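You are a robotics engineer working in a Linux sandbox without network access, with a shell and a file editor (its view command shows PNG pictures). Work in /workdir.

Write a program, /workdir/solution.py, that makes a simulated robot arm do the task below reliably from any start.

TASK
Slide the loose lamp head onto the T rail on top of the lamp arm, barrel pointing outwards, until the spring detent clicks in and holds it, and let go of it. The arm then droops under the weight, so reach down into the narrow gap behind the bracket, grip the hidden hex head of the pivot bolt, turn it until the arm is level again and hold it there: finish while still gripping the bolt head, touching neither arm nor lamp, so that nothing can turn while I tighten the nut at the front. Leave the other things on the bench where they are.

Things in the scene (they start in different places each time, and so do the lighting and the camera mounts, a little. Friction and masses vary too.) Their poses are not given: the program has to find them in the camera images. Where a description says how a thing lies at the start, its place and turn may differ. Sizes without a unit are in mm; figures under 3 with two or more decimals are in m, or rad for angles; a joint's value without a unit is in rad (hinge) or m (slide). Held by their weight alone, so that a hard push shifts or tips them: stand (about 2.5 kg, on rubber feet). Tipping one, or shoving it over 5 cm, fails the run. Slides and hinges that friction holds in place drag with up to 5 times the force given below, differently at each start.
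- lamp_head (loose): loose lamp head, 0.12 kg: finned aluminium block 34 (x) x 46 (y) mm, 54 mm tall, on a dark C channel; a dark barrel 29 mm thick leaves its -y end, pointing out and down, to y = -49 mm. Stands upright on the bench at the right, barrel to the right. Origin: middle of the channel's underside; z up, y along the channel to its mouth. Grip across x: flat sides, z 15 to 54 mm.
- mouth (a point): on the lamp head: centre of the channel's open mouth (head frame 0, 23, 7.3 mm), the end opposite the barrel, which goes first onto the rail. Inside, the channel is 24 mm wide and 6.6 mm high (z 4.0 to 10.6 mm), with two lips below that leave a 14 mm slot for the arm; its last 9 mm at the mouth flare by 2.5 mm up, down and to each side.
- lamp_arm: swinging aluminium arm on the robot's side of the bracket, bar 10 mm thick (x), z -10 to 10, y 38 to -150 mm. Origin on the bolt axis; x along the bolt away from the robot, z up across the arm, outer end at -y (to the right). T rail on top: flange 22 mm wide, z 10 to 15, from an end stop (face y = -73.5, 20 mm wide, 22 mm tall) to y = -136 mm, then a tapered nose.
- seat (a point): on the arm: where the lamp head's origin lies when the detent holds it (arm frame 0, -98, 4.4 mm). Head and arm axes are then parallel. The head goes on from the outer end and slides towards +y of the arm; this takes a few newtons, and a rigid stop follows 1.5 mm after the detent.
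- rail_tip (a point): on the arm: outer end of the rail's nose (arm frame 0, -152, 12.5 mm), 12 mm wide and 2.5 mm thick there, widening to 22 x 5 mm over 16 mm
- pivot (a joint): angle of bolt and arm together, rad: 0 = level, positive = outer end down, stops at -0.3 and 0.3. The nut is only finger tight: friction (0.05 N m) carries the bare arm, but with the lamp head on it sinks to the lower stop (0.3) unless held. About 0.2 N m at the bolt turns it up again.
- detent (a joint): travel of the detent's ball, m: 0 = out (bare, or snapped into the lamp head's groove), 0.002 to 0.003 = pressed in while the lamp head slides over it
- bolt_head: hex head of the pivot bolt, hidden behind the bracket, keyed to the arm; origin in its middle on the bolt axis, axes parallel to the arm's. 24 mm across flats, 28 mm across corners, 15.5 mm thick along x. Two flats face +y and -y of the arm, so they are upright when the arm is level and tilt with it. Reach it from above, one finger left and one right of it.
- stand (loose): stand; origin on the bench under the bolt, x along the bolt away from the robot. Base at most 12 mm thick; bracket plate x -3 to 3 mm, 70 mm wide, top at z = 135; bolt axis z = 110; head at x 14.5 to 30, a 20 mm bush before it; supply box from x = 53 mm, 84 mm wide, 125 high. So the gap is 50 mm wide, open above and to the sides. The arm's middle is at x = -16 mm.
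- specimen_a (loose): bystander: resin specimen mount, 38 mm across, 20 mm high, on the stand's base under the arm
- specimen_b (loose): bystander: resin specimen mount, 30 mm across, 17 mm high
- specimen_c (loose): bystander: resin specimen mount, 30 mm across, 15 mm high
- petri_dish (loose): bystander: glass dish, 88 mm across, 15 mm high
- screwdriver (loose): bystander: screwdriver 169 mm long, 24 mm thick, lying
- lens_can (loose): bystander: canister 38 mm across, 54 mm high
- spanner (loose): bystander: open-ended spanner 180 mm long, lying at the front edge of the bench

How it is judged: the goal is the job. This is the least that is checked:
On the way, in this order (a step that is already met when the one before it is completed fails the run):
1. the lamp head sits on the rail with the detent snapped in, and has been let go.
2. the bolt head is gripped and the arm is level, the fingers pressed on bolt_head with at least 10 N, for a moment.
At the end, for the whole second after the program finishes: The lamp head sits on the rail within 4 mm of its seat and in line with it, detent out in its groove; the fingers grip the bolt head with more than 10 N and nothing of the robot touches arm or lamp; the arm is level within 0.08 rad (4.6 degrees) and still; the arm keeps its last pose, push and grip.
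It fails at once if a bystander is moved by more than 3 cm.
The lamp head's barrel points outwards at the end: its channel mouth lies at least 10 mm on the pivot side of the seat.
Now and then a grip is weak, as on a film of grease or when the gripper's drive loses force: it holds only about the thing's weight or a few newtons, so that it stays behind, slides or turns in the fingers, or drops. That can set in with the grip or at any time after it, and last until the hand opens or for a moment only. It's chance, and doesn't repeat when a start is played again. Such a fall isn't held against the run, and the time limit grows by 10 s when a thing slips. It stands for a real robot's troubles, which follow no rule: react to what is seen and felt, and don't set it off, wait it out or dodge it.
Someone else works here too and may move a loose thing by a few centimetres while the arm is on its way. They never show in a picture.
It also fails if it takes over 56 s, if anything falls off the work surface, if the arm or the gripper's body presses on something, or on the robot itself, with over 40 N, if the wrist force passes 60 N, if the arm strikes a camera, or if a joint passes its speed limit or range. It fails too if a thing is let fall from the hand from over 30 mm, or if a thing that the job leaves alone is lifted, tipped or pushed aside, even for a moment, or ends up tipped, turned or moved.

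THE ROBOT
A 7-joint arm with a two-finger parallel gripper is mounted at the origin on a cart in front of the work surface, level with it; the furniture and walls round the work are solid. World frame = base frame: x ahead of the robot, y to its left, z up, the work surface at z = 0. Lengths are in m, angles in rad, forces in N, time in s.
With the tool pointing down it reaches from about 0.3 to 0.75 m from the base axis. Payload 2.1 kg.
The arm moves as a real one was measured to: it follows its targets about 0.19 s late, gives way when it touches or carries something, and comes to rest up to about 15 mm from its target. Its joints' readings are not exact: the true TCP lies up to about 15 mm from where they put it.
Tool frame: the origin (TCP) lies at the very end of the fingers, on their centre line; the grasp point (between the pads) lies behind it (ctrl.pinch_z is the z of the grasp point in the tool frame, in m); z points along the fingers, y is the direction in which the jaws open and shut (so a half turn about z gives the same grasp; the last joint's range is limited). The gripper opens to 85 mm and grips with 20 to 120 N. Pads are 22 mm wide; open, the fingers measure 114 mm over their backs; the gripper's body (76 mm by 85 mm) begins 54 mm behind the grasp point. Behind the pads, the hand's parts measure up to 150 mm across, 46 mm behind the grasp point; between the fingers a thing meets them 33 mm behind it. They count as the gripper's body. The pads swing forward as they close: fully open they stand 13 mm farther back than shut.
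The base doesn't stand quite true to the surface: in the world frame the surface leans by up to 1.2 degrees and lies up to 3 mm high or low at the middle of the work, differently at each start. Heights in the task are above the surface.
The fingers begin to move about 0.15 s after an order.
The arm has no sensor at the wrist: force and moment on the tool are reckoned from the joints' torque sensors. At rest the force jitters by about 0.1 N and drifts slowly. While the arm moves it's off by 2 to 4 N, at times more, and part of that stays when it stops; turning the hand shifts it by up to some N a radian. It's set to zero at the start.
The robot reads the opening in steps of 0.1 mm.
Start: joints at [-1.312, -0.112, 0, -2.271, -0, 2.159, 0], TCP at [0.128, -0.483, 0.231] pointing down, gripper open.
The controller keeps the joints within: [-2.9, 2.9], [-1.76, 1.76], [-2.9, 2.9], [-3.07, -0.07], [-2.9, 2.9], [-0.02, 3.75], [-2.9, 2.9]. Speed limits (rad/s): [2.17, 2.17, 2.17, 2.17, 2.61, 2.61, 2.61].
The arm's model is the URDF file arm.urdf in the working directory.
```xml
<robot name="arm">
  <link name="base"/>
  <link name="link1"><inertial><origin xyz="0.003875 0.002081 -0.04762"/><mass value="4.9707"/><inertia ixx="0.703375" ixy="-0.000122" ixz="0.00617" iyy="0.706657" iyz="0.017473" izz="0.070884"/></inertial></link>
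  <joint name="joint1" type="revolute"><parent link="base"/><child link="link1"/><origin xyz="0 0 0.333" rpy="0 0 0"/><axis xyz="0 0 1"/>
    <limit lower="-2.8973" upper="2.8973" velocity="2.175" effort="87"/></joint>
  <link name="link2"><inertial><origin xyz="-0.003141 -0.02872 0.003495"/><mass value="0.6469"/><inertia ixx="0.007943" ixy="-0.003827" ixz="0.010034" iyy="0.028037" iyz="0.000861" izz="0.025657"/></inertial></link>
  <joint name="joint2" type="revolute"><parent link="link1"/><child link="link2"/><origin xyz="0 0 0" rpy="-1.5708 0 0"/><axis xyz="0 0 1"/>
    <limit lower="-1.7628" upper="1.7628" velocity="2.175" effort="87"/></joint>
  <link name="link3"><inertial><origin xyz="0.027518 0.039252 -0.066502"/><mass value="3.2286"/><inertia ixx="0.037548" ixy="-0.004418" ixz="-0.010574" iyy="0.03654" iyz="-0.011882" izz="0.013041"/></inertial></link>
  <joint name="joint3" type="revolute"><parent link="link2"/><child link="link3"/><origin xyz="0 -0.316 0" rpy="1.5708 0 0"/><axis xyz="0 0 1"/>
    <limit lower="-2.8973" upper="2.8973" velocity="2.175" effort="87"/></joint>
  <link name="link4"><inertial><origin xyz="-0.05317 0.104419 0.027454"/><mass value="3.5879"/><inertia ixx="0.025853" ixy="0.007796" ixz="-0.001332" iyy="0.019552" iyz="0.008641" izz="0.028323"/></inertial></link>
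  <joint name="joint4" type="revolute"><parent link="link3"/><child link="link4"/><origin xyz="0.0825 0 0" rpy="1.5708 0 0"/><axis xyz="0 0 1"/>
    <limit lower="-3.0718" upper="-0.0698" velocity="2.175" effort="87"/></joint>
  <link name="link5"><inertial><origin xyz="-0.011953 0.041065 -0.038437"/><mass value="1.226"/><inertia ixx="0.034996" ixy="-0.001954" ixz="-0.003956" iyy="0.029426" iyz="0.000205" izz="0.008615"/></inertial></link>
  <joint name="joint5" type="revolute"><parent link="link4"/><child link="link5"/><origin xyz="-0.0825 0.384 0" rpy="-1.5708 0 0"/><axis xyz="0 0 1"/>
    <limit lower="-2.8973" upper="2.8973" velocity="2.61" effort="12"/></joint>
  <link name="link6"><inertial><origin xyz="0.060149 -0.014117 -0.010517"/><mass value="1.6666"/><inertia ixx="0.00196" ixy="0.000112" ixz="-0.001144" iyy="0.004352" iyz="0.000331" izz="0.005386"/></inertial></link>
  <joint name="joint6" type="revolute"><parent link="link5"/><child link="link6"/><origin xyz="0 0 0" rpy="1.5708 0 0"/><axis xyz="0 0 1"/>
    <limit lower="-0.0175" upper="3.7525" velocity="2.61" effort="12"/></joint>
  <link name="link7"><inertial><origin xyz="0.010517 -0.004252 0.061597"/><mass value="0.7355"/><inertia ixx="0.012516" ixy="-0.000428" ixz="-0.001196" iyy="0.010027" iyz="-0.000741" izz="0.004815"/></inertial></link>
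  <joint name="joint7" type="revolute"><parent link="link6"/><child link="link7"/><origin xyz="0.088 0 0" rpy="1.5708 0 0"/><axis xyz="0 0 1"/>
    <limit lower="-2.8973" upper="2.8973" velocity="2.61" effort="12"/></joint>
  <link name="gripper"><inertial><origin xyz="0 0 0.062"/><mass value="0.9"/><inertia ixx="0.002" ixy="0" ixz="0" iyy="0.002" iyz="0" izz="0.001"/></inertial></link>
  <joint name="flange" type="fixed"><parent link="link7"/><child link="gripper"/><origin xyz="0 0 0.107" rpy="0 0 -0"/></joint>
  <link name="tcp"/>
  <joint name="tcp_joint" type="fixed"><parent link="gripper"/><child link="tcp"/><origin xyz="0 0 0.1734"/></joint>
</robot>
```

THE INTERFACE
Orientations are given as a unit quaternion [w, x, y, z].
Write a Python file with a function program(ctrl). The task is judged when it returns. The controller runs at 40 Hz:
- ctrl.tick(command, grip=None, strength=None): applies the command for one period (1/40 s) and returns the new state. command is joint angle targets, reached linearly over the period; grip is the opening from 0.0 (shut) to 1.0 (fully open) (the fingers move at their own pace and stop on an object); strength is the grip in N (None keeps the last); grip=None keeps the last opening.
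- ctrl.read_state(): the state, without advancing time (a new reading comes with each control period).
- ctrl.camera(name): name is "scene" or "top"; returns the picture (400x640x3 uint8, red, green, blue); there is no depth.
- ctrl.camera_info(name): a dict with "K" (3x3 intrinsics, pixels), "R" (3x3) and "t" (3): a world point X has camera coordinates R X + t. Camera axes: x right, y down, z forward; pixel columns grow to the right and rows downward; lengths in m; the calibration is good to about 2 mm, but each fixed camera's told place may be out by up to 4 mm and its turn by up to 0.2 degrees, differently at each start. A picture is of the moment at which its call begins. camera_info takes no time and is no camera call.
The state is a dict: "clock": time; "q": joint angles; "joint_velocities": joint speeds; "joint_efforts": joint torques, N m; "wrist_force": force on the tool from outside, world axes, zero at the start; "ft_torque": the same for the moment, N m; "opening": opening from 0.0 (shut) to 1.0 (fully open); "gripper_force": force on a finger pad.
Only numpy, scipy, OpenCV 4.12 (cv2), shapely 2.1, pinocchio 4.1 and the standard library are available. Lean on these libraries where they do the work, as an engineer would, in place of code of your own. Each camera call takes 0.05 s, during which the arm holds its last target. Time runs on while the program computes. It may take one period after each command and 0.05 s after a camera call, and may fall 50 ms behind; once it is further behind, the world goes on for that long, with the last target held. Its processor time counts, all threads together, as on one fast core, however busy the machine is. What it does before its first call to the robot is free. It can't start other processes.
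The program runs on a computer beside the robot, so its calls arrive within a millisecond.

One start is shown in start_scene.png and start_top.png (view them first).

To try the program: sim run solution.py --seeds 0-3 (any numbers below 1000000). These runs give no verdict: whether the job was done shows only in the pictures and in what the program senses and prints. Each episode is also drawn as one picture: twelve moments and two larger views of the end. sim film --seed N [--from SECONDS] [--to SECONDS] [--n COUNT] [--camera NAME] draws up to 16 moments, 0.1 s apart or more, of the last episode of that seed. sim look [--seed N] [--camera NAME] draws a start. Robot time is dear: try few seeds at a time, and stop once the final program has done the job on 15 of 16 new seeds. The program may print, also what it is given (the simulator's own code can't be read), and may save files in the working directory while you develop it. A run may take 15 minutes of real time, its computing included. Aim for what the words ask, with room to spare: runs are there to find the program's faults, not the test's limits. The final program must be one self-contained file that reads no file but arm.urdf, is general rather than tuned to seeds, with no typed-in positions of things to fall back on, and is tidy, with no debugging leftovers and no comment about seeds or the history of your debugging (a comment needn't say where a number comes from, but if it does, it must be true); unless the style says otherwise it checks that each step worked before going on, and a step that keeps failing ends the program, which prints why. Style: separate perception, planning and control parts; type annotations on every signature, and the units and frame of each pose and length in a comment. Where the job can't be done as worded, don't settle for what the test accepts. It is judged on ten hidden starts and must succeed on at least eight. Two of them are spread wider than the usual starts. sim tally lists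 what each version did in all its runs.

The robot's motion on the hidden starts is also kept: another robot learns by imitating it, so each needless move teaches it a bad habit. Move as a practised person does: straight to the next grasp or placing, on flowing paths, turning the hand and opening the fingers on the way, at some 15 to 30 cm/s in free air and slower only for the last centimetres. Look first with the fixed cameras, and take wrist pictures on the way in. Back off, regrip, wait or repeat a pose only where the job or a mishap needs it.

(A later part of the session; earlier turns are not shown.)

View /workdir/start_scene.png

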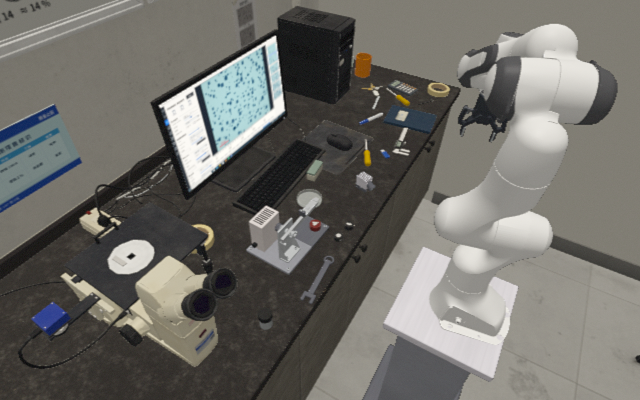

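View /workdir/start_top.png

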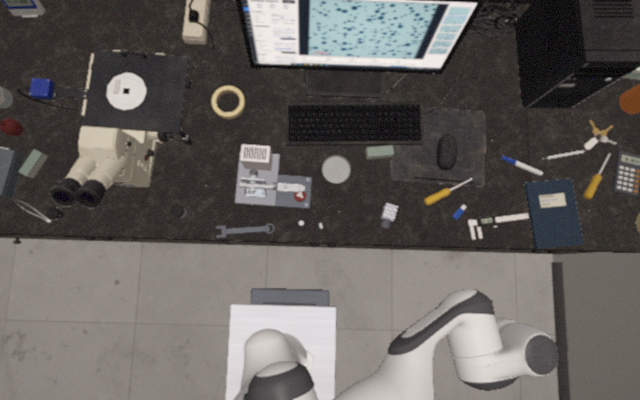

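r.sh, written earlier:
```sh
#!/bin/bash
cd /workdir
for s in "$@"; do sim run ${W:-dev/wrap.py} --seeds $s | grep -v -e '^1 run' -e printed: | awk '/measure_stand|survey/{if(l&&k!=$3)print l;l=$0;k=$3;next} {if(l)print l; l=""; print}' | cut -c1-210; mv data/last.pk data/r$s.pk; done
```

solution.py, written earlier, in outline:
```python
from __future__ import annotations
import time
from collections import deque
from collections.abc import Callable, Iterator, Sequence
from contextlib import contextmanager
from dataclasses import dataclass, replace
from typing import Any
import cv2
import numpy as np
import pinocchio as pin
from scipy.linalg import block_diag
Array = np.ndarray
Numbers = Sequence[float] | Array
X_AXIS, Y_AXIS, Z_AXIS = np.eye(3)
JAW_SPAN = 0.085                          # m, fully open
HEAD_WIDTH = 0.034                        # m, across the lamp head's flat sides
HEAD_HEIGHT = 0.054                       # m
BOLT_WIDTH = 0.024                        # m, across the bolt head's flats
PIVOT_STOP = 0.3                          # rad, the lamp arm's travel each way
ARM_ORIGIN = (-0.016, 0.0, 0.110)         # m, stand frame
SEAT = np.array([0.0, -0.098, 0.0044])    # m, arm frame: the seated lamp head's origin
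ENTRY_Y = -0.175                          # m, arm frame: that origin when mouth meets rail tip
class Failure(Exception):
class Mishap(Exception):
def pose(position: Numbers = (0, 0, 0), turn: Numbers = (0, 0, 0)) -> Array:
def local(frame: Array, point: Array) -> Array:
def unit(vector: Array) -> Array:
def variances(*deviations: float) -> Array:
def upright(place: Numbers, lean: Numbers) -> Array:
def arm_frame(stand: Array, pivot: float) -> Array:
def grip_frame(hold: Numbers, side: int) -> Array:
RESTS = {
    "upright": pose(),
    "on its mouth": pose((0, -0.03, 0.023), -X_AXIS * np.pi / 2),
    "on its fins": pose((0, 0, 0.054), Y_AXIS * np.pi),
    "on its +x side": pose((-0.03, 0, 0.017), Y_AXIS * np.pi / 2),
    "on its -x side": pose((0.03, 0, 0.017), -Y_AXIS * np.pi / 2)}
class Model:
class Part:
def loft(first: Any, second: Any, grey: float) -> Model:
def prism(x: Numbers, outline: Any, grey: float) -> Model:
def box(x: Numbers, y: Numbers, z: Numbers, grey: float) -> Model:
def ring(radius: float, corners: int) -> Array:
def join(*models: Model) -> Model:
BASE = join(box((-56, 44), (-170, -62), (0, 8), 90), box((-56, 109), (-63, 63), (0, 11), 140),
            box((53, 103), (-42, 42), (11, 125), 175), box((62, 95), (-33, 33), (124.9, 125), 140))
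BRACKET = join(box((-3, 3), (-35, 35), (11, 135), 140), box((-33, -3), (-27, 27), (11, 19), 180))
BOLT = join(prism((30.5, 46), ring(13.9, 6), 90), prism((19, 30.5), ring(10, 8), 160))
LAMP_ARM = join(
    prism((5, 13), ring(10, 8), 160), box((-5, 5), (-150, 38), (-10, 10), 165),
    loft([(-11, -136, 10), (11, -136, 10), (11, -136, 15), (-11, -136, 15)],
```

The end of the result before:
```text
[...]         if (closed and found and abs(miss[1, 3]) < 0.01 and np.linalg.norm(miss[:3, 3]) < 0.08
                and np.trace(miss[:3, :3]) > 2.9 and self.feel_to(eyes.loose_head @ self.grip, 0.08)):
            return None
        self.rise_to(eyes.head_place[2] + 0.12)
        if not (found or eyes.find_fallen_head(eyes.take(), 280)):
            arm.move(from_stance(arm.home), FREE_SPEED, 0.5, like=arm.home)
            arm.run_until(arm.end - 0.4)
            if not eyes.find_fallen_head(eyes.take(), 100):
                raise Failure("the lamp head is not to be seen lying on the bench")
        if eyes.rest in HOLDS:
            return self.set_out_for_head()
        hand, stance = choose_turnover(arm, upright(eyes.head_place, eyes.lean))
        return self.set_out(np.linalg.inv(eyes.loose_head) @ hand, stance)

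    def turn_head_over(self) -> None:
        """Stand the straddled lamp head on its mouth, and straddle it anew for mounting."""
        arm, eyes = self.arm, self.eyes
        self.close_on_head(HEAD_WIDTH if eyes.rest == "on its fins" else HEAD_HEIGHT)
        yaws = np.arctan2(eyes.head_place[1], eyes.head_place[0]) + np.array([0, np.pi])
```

```bash
cd /workdir && sed -n 1395,1510p solution.py; cat dev/wrap.py dev/r.sh dev/ed.py dev/plan2.py; sim tally
```

```text

    def turn_head_over(self) -> None:
        """Stand the straddled lamp head on its mouth, and straddle it anew for mounting."""
        arm, eyes = self.arm, self.eyes
        self.close_on_head(HEAD_WIDTH if eyes.rest == "on its fins" else HEAD_HEIGHT)
        yaws = np.arctan2(eyes.head_place[1], eyes.head_place[0]) + np.array([0, np.pi])
        heads = [upright((*eyes.head_place[:3], yaw), eyes.lean) @ TURNOVER @ RESTS[eyes.rest]
                 for yaw in np.r_[yaws, yaws + np.pi / 2]]
        index, stance = easiest(arm, [[head @ self.grip] for head in heads], ELBOWS, 0.3)
        head, hand = heads[index], heads[index] @ self.grip
        lift = self.reach(raised(self.goal, 0.03), 0.1, 0.3)
        turn = self.reach(raised(hand, 0.025), 0.1, 0.5, lift.start + 0.25, stance)
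        arm.run_until(turn.end - 0.4)
        self.feel_to(raised(hand, -0.002), 0.05)
        arm.open(JAW_SPAN)
        eyes.rest = "on its mouth"
        standing = head @ np.linalg.inv(RESTS[eyes.rest])
        eyes.head_place[[0, 1, 3]] = *standing[:2, 3], np.arctan2(standing[1, 0], standing[0, 0])
        self.rise_to(eyes.head_place[2] + 0.12)
        self.come_down(self.set_out_for_head())

    # ---- Levelling the lamp arm ----

    def see_lamp(self, pictures: list[Picture]) -> None:
        """Measure how far the lamp arm has sunk, and check that the lamp head is on its seat."""
        eyes = self.eyes
        seen = eyes.track_lamp(pictures, DROOPS)
        if eyes.track_stand(pictures, mounted=True):
            seen = eyes.track_lamp(pictures, DROOPS)
        if not seen or abs(eyes.slide) > 0.006:
            raise Failure("the lamp head is no longer to be seen on its seat")

    def bolt(self, height: float = 0.0) -> Array:
        """The hand pose square to the bolt head's flats, `height` (m) above its grip."""
        return bolt_frame(self.eyes.lamp_arm, height, self.flipped)

    def enter_gap(self) -> None:
        """Turn the hand over the bracket and reach down until the fingers straddle the bolt head."""
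        arm, eyes = self.arm, self.eyes
        index, stance = easiest(arm, [[bolt_frame(eyes.lamp_arm, 0.09, way)] for way in (False, True)])
        self.flipped = bool(index)
        over = self.reach(self.bolt(0.09), 0.2, 0.5, like=stance)
        self.reach(self.bolt(0.05), 0.08, 0.5, over.end - 0.5)
        arm.run_until(over.end - 0.25)
        pictures = eyes.take(["scene"])
        self.see_lamp(pictures)
        eyes.track_fingers(pictures, eyes.mounted_head)
        aim = self.reach(self.bolt(0.05), 0.08, 0.3)
        if not self.feel_to(self.bolt(), 0.08, aim.end - 0.3):
            raise Mishap("the hand met something on its way into the gap")

    def turn_level(self) -> None:
        """Grip the bolt head and turn it about its axis until the lamp arm is seen to be level."""
        arm, eyes = self.arm, self.eyes
        arm.close(BOLT_GRIP)
        arm.relax()
        if not arm.holds(BOLT_WIDTH, 0.003):
            raise Mishap("the fingers have no firm grip on the bolt head's flats")
        for _ in range(TRIES):
            if abs(eyes.pivot) > LEVEL / 2:
                axis = eyes.lamp_arm
                self.reach(axis @ pose(turn=-X_AXIS * eyes.pivot) @ np.linalg.inv(axis) @ self.goal,
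                           0.05, 0.3 + 2 * abs(eyes.pivot))
                arm.run_until(arm.end)
            self.see_lamp(eyes.take())
            arm.step()
            if not arm.holds(BOLT_WIDTH, 0.004):
                raise Mishap("the grip on the bolt head has gone weak")
            if abs(eyes.pivot) < LEVEL:
                return
        raise Mishap("the lamp arm does not come level")

    def level_arm(self) -> None:
        """Level the lamp arm by its bolt and keep hold of it."""
        arm, in_gap = self.arm, False
        for _ in range(TRIES):
            try:
                if not in_gap:
                    self.enter_gap()
                self.turn_level()
                return
            except Mishap as mishap:
                print(f"{mishap}; going for a new grip")
                in_gap = arm.jaws == 0 and arm.gap > BOLT_WIDTH - 0.004
                arm.open(BOLT_JAWS)
                if in_gap:
                    arm.run_until(arm.clock + 0.3)          # the lamp arm sinks again
                    self.see_lamp(self.eyes.take(["scene"]))
                    in_gap = self.feel_to(self.bolt(), 0.05)
                if not in_gap:
                    self.rise_to(self.bolt(0.06)[2, 3])
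        raise Failure("the lamp arm could not be levelled")

    def run(self) -> None:
        """The whole task."""
        eyes = self.eyes
        pictures = eyes.take()
        eyes.survey(pictures)
        look_at = self.set_out_for_head()
        eyes.measure_stand(pictures)
        self.mount_head(look_at)
        self.level_arm()
        print(f"holding: lamp arm {np.degrees(eyes.pivot):+.1f} degrees from level, lamp head "
              f"{1000 * eyes.slide:+.1f} mm from its seat, grip {self.arm.state['gripper_force']:.0f} N")


def program(ctrl: Any) -> None:
    """Do the job, or print why it had to stop."""
    try:
        Job(ctrl).run()
    except (Failure, Mishap) as reason:
        print(f"stopped: {reason}")
import pickle,time,sys,types,traceback,numpy as np
sol=types.ModuleType('sol');sys.modules['sol']=sol
exec(compile(open('solution.py').read(),'solution.py','exec'),sol.__dict__)
np.set_printoptions(suppress=True,linewidth=170,precision=4)
import json,os
INJ=json.load(open('dev/inject.json')) if os.path.exists('dev/inject.json') else {}
class Rec:
    t0=None;on=False;done=False
    def fake(s,r):
        if s.on and INJ.get('grease'): s.gf=r['gripper_force'];r=dict(r,gripper_force=80.)
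        return r
    def inject(s,g):
        if s.t0 is None or s.done or 'gap' not in INJ: return g
        t=s.c.read_state()['clock']-s.t0-INJ['t']
        if t<0: return g
        if g>0 or t>INJ.get('dur',99): s.done=True;s.on=False;return g
        s.on=True;return INJ['gap']/85
    def __init__(s,c): s.c=c;s.pinch_z=c.pinch_z;s.log=[];s.pics=[];s.fits=[];s.job=None
    def read_state(s): return s.fake(s.c.read_state())
    def camera_info(s,n): return s.c.camera_info(n)
    def tick(s,q,g=None,st=None):
        g=s.inject(g);r=s.fake(s.c.tick(q,g,st));a=s.arm;s.log.append((np.array(q),r,a.history[-1][1],a.tare.copy()));return r
    def camera(s,n):
        st=s.c.read_state();im=s.c.camera(n);s.pics.append((n,st,im));return im
def program(ctrl):
    R=Rec(ctrl);oi=sol.Arm.step;of=sol.Eyes.fit
    def step(self,*a,**k): R.arm=self;return oi(self,*a,**k)
    def fit(self,pictures,scene,guess,spread,steps,blurs,*a,**k):
        t0=self.arm.clock;r=of(self,pictures,scene,guess,spread,steps,blurs,*a,**k);R.eyes=self
        nm=scene.__qualname__.split('.')[1]
        R.fits.append((nm,t0,r.values,[(lambda v,p:(v.camera,v.grey[v.window(p,8)],v.bare[v.window(p,8)],v.clear[v.window(p,8)],sol.shrink(sol.paint(sol.enlarge(v.bare[v.window(p,8)]),v,v.window(p,8),p),.5)))(*scene(r.values,x)) for x in pictures],
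          {k:np.copy(v) for k,v in self.__dict__.items() if k not in('ctrl','arm','bare')}))
        if blurs[-1]<1 or len(blurs)==1 and r.misfit>.14: print(f'{t0:5.2f}-{self.arm.clock:5.2f} {nm:17s} mis {r.misfit:.2f} sup {r.support:.0f}',r.values,'d',(r.values-guess).round(4))
        return r
    if INJ:
        om=getattr(sol.Job,INJ['at'])
        def m(self,*a,**k):
            if R.t0 is None:
                R.t0=self.arm.clock;print('INJECT',INJ,round(R.t0,2))
                if 'stand' in INJ:self.eyes.stand_place+=INJ['stand']
                if 'tip' in INJ:
                    H=self.eyes.held_head;G=np.linalg.inv(H)@self.goal;X=H@sol.pose((0,0,.04))@sol.pose(turn=INJ['tip'])@sol.pose((0,0,-.03))
                    self.reach(sol.raised(self.goal,.03),.1,.3);self.reach(X@G,.1,.5,self.arm.clock+.3);self.arm.run_until(self.arm.end);self.arm.open(.085);self.arm.run_until(self.arm.clock+.3)
                    self.reach(sol.raised(self.goal,.08),.1,.3);self.arm.run_until(self.arm.end);self.reach(sol.raised(H@G,.1),.1,.3);self.arm.run_until(self.arm.end);raise sol.Mishap('tipped')
                if 'lay' in INJ:
                    a=self.arm;up=sol.raised;H=self.eyes.held_head;G=np.linalg.inv(H)@self.goal;X=H@sol.pose(turn=(0,0,INJ.get('yaw',0)))@sol.pose((0,-.03,.023),(-np.pi/2,0,0))
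                    def go(h,sp=.15):self.reach(h,sp,.4,like=sol.easiest(a,[[h]],sol.ELBOWS)[1]);a.run_until(a.end-.1)
                    go(up(self.goal,.03));go(up(X@G,.02));self.feel_to(X@G,.05);a.open(.085);a.run_until(a.clock+.2);go(up(self.goal,.08))
                    if INJ['lay']!='mouth':
                        X0=X
                        L=X@np.linalg.inv(sol.RESTS[INJ['lay']])@np.linalg.inv(sol.TURNOVER);gs=[sol.grip_frame((-.006,.027,.78),k) for k in(1,-1)]
                        g=gs[sol.easiest(a,[(L@sol.TURNOVER@g,) for g in gs],sol.ELBOWS)[0]];L2=sol.upright((*L[:3,3],-.45),(0,0))
                        go(up(L@sol.TURNOVER@g,.08));go(L@sol.TURNOVER@g);a.close(60);go(up(self.goal,.03));go(up(L2@g,.02));self.feel_to(L2@g,.05);a.open(.085);a.run_until(a.clock+.2);go(up(self.goal,.08))
                    raise sol.Mishap('laid')
                if 'offset' in INJ:self.eyes.offset=self.eyes.offset+INJ['offset']
                if 'settle' in INJ:self.reach(self.rail(sol.STAND_OFF),.08,.3);self.arm.run_until(self.arm.end)
            return om(self,*a,**k)
        setattr(sol.Job,INJ['at'],m)
    sol.Arm.step=step;sol.Eyes.fit=fit
    try: sol.program(R)
    except Exception: traceback.print_exc(file=sys.stdout)
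    finally:
        if hasattr(R,'gf'):print('true force',R.gf)
        sol.Arm.step=oi;sol.Eyes.fit=of
        pickle.dump((R.log,R.pics,R.fits,{n:ctrl.camera_info(n) for n in('top','scene')}),open('data/last.pk','wb'))
#!/bin/bash
cd /workdir
for s in "$@"; do sim run ${W:-dev/wrap.py} --seeds $s | grep -v -e '^1 run' -e printed: | awk '/measure_stand|survey/{if(l&&k!=$3)print l;l=$0;k=$3;next} {if(l)print l; l=""; print}' | cut -c1-210; mv data/last.pk data/r$s.pk; done
s=open('solution.py').read()
def rep(a,b):
    global s
    assert s.count(a)==1,(s.count(a),a);s=s.replace(a,b)
def sec(a,b,new):
    global s
    i=s.index(a);j=s.index(b,i) if b else len(s);s=s[:i]+new+s[j:]
def save(): open('solution.py','w').write(s)
import sys;sys.path.insert(0,'.')
import solution as sol,pickle,numpy as np
st=pickle.load(open('data/s0.pkl','rb'))['state']
class C:
    pinch_z=-.0187
    def read_state(s):return st
a=sol.Arm(C());LA=sol.arm_frame(sol.upright([.53,.18,0,0],[0,0]),0)
for x,y in((.48,-.29),(.45,-.1),(.54,-.15),(.5,0)):
    o=[];m=[]
    for yaw in np.arange(-3,3.1,.5):
        L=sol.upright([x,y,0,yaw],[0,0])
        try:sol.choose_turnover(a,L);o.append('ok')
        except sol.Failure:o.append('--')
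        try:sol.choose_grip(a,L@sol.RESTS['on its mouth'],'on its mouth',LA);m.append('ok')
        except sol.Failure:m.append('--')
    print(x,y,'turnover',*o,'| mouth',*m)
version 1, dev/grab.py: 1 runs, on seeds 0; peak wrist force 0 N, highest fall 0 mm, largest shift of a thing to be left alone 0 mm
version 2, dev/grab.py: 11 runs, on seeds 1-11; peak wrist force 0 N, highest fall 0 mm, largest shift of a thing to be left alone 0 mm
version 3, dev/exp1.py: 1 runs, on seeds 0; peak wrist force 4 N, highest fall 0 mm, largest shift of a thing to be left alone 0 mm
version 4, dev/wrap.py: 8 runs, on seeds 0-3,5-7; peak wrist force 16 N, highest fall 1 mm, largest shift of a thing to be left alone 7 mm
version 5, dev/wrap.py: 3 runs, on seeds 3,6,8; peak wrist force 11 N, highest fall 1 mm, largest shift of a thing to be left alone 0 mm
version 6, dev/wrap.py: 2 runs, on seeds 4,9; peak wrist force 9 N, highest fall 59 mm, largest shift of a thing to be left alone 0 mm
version 7, dev/wrap.py: 3 runs, on seeds 1,10-11; peak wrist force 9 N, highest fall 90 mm, largest shift of a thing to be left alone 6 mm
version 8, dev/wrap.py: 2 runs, on seeds 0,7; peak wrist force 8 N, highest fall 61 mm, largest shift of a thing to be left alone 3 mm
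version 9, dev/wrap.py: 6 runs, on seeds 0,4-5; peak wrist force 26 N, highest fall 10 mm, largest shift of a thing to be left alone 1 mm
version 10, dev/wrap.py: 1 runs, on seeds 10; peak wrist force 3 N, highest fall 0 mm, largest shift of a thing to be left alone 0 mm
version 11, dev/wrap.py: 4 runs, on seeds 0,3,8; peak wrist force 10 N, highest fall 1 mm, largest shift of a thing to be left alone 1 mm
version 12, dev/wrap.py: 3 runs, on seeds 0,4,10; peak wrist force 10 N, highest fall 0 mm, largest shift of a thing to be left alone 0 mm
The program as it stands hasn't run.
```

```bash
cd /workdir && ls -la data | head -50; cat > /tmp/p3.py <<'E'
import sys;sys.path.insert(0,'.')
import solution as sol,pickle,numpy as np
np.set_printoptions(suppress=True,linewidth=170,precision=3)
log,pics,fits,ci=pickle.load(open('data/r10.pk','rb'))
st=log[-1][1];print(st['clock'],st['q'],st['opening']*85)
e=fits[-1][4];print(e['head_place'],e['rest'])
class C:
    pinch_z=-.0187
    def read_state(s):return st
a=sol.Arm(C());print(a.goal)
hp=e['head_place'];rest=str(e['rest'])
grip=np.linalg.inv(sol.upright(hp,e['lean'])@sol.RESTS[rest])@a.hand
for d in np.arange(8)*np.pi/4:
    yaw=np.arctan2(hp[1],hp[0])+d
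    h=sol.upright((*hp[:3],yaw),e['lean'])@sol.TURNOVER@sol.RESTS[rest]@grip
    for el in sol.ELBOWS:
        c,s=a.kinematics.route(a.goal,a.goal_q,[(h,el)])
        p,_=a.kinematics.follow(a.goal,s,a.goal_q,.2)
        print(round(d,2),el,round(c,2),s,p[-1])
E
python /tmp/p3.py
```

```text
total 313332
drwxr-xr-x 2 agent agent     4096 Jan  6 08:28 .
drwxr-xr-x 5 agent agent     4096 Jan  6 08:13 ..
-rw-r--r-- 1 agent agent 14220365 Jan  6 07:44 exp1.pk
-rw-r--r-- 1 agent agent     1210 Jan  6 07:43 head.pk
-rw-r--r-- 1 agent agent 20140046 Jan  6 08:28 r0.pk
-rw-r--r-- 1 agent agent 17668962 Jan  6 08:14 r1.pk
-rw-r--r-- 1 agent agent 14016145 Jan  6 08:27 r10.pk
-rw-r--r-- 1 agent agent 14904419 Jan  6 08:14 r11.pk
-rw-r--r-- 1 agent agent 11019809 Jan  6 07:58 r2.pk
-rw-r--r-- 1 agent agent 17925200 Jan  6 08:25 r3.pk
-rw-r--r-- 1 agent agent 20090975 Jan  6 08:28 r4.pk
-rw-r--r-- 1 agent agent 15293105 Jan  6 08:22 r5.pk
-rw-r--r-- 1 agent agent 24068609 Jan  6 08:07 r6.pk
-rw-r--r-- 1 agent agent 35339553 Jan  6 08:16 r7.pk
-rw-r--r-- 1 agent agent 16806324 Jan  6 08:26 r8.pk
-rw-r--r-- 1 agent agent 25531958 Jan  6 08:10 r9.pk
-rw-r--r-- 1 agent agent  6145642 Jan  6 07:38 s0.pkl
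-rw-r--r-- 1 agent agent  6145642 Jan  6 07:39 s1.pkl
-rw-r--r-- 1 agent agent  6145642 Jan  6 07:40 s10.pkl
-rw-r--r-- 1 agent agent  6145642 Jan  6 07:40 s11.pkl
-rw-r--r-- 1 agent agent  6145642 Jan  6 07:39 s2.pkl
-rw-r--r-- 1 agent agent  6145642 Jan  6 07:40 s3.pkl
-rw-r--r-- 1 agent agent  6145642 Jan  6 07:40 s4.pkl
-rw-r--r-- 1 agent agent  6145642 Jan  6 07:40 s5.pkl
-rw-r--r-- 1 agent agent  6145642 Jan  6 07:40 s6.pkl
-rw-r--r-- 1 agent agent  6145642 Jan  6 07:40 s7.pkl
-rw-r--r-- 1 agent agent  6145642 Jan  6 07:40 s8.pkl
-rw-r--r-- 1 agent agent  6145642 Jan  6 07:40 s9.pkl
-rw-r--r-- 1 agent agent     1602 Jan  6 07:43 stand.pk
-rw-r--r-- 1 agent agent      400 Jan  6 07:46 sur.npy
26.6583 [ 0.408  0.438 -0.602 -2.15  -0.623  2.162  2.296] 85.05474238875878
[ 0.467 -0.229  0.002 -0.487] on its -x side
[ 0.47  -0.229  0.108 -0.704  0.355 -2.027 -0.602]
0.0 0.6 inf [ 0.506 -0.152  0.024 -2.166  0.933 -1.918  0.6  ] [-0.207  1.9    0.6   -0.89  -2.497  0.37   2.138]
0.0 0.0 inf [ 0.506 -0.152  0.024 -2.166  0.933 -1.918  0.   ] [ 0.152  1.809  0.    -0.822 -1.605  0.642  2.317]
0.0 -0.6 inf [ 0.506 -0.152  0.024 -2.166  0.933 -1.918 -0.6  ] [ 0.49   1.901 -0.6   -0.858 -0.942  0.914  2.235]
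0.79 0.6 inf [ 0.441 -0.148  0.025 -2.188 -0.855 -1.147  0.6  ] [-0.275 -1.345  0.6   -5.407  6.361  1.591  9.599]
0.79 0.0 inf [ 0.441 -0.148  0.025 -2.188 -0.855 -1.147  0.   ] [ 0.237  1.438  0.    -1.795 -1.616  0.784  3.219]
0.79 -0.6 inf [ 0.441 -0.148  0.025 -2.188 -0.855 -1.147 -0.6  ] [ 1.089  1.715 -0.6   -1.846 -0.925  1.517  3.022]
1.57 0.6 inf [ 0.391 -0.19   0.025 -0.964 -2.14  -0.387  0.6  ] [-3.19   2.55   0.6   -2.2   -5.919  2.522  2.66 ]
1.57 0.0 inf [ 0.391 -0.19   0.025 -0.964 -2.14  -0.387  0.   ] [-0.33   1.497 -0.    -2.211 -2.744  0.223  3.429]
1.57 -0.6 inf [ 0.391 -0.19   0.025 -0.964 -2.14  -0.387 -0.6  ] [ 1.027  1.887 -0.6   -0.633 -0.588  5.574  4.449]
2.36 0.6 inf [ 0.386 -0.256  0.025  0.813 -2.208  0.376  0.6  ] [ 2.603  3.38   0.6    5.316 21.052  4.892 -5.126]
2.36 0.0 inf [ 0.386 -0.256  0.025  0.813 -2.208  0.376  0.   ] [ -4.243  -4.511   0.    -11.104   7.166  16.593 -40.252]
2.36 -0.6 inf [ 0.386 -0.256  0.025  0.813 -2.208  0.376 -0.6  ] [-0.501  2.076 -0.6   -0.883  0.05   5.528  0.738]
3.14 0.6 inf [ 0.429 -0.305  0.024  2.143 -0.997 -5.128  0.6  ] [-1.33   1.968  0.6   -0.699  0.981  0.831  4.062]
3.14 0.0 inf [ 0.429 -0.305  0.024  2.143 -0.997 -5.128  0.   ] [-1.053  1.899 -0.    -0.665  1.655  0.612  4.009]
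3.14 -0.6 inf [ 0.429 -0.305  0.024  2.143 -0.997 -5.128 -0.6  ] [-0.753  1.962 -0.6   -0.74   2.51   0.393  4.153]
3.93 0.6 inf [ 0.494 -0.31   0.023  2.224  0.827 -4.329  0.6  ] [  3.054 -15.486   0.6   -33.26  -10.96   -0.686  52.348]
3.93 0.0 inf [ 0.494 -0.31   0.023  2.224  0.827 -4.329  0.   ] [-49.207  12.132  -0.     24.93  -46.824  15.616  14.506]
3.93 -0.6 inf [ 0.494 -0.31   0.023  2.224  0.827 -4.329 -0.6  ] [32.874 -9.938 -0.6   17.711 17.599 17.474 57.027]
4.71 0.6 inf [ 0.544 -0.267  0.023  0.965  2.17  -3.517  0.6  ] [ -0.895 -42.307   0.6   -13.616  27.077  31.093  87.662]
4.71 0.0 inf [ 0.544 -0.267  0.023  0.965  2.17  -3.517  0.   ] [ -1.356  -2.229   0.      1.816  30.181   0.823 161.147]
4.71 -0.6 inf [ 0.544 -0.267  0.023  0.965  2.17  -3.517 -0.6  ] [  4.619   0.021  -0.6    -2.686  12.048   5.437 -15.198]
5.5 0.6 inf [ 0.549 -0.202  0.023 -0.87   2.203 -2.709  0.6  ] [ 32.367 -40.499   0.6   -37.432 -12.599   0.39  -27.976]
5.5 0.0 inf [ 0.549 -0.202  0.023 -0.87   2.203 -2.709  0.   ] [  5.769   7.976   0.     -7.086 -17.903 -25.778   4.88 ]
5.5 -0.6 inf [ 0.549 -0.202  0.023 -0.87   2.203 -2.709 -0.6  ] [  9.264  -7.845  -0.6     0.787 -12.623  -6.61   -0.972]
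```

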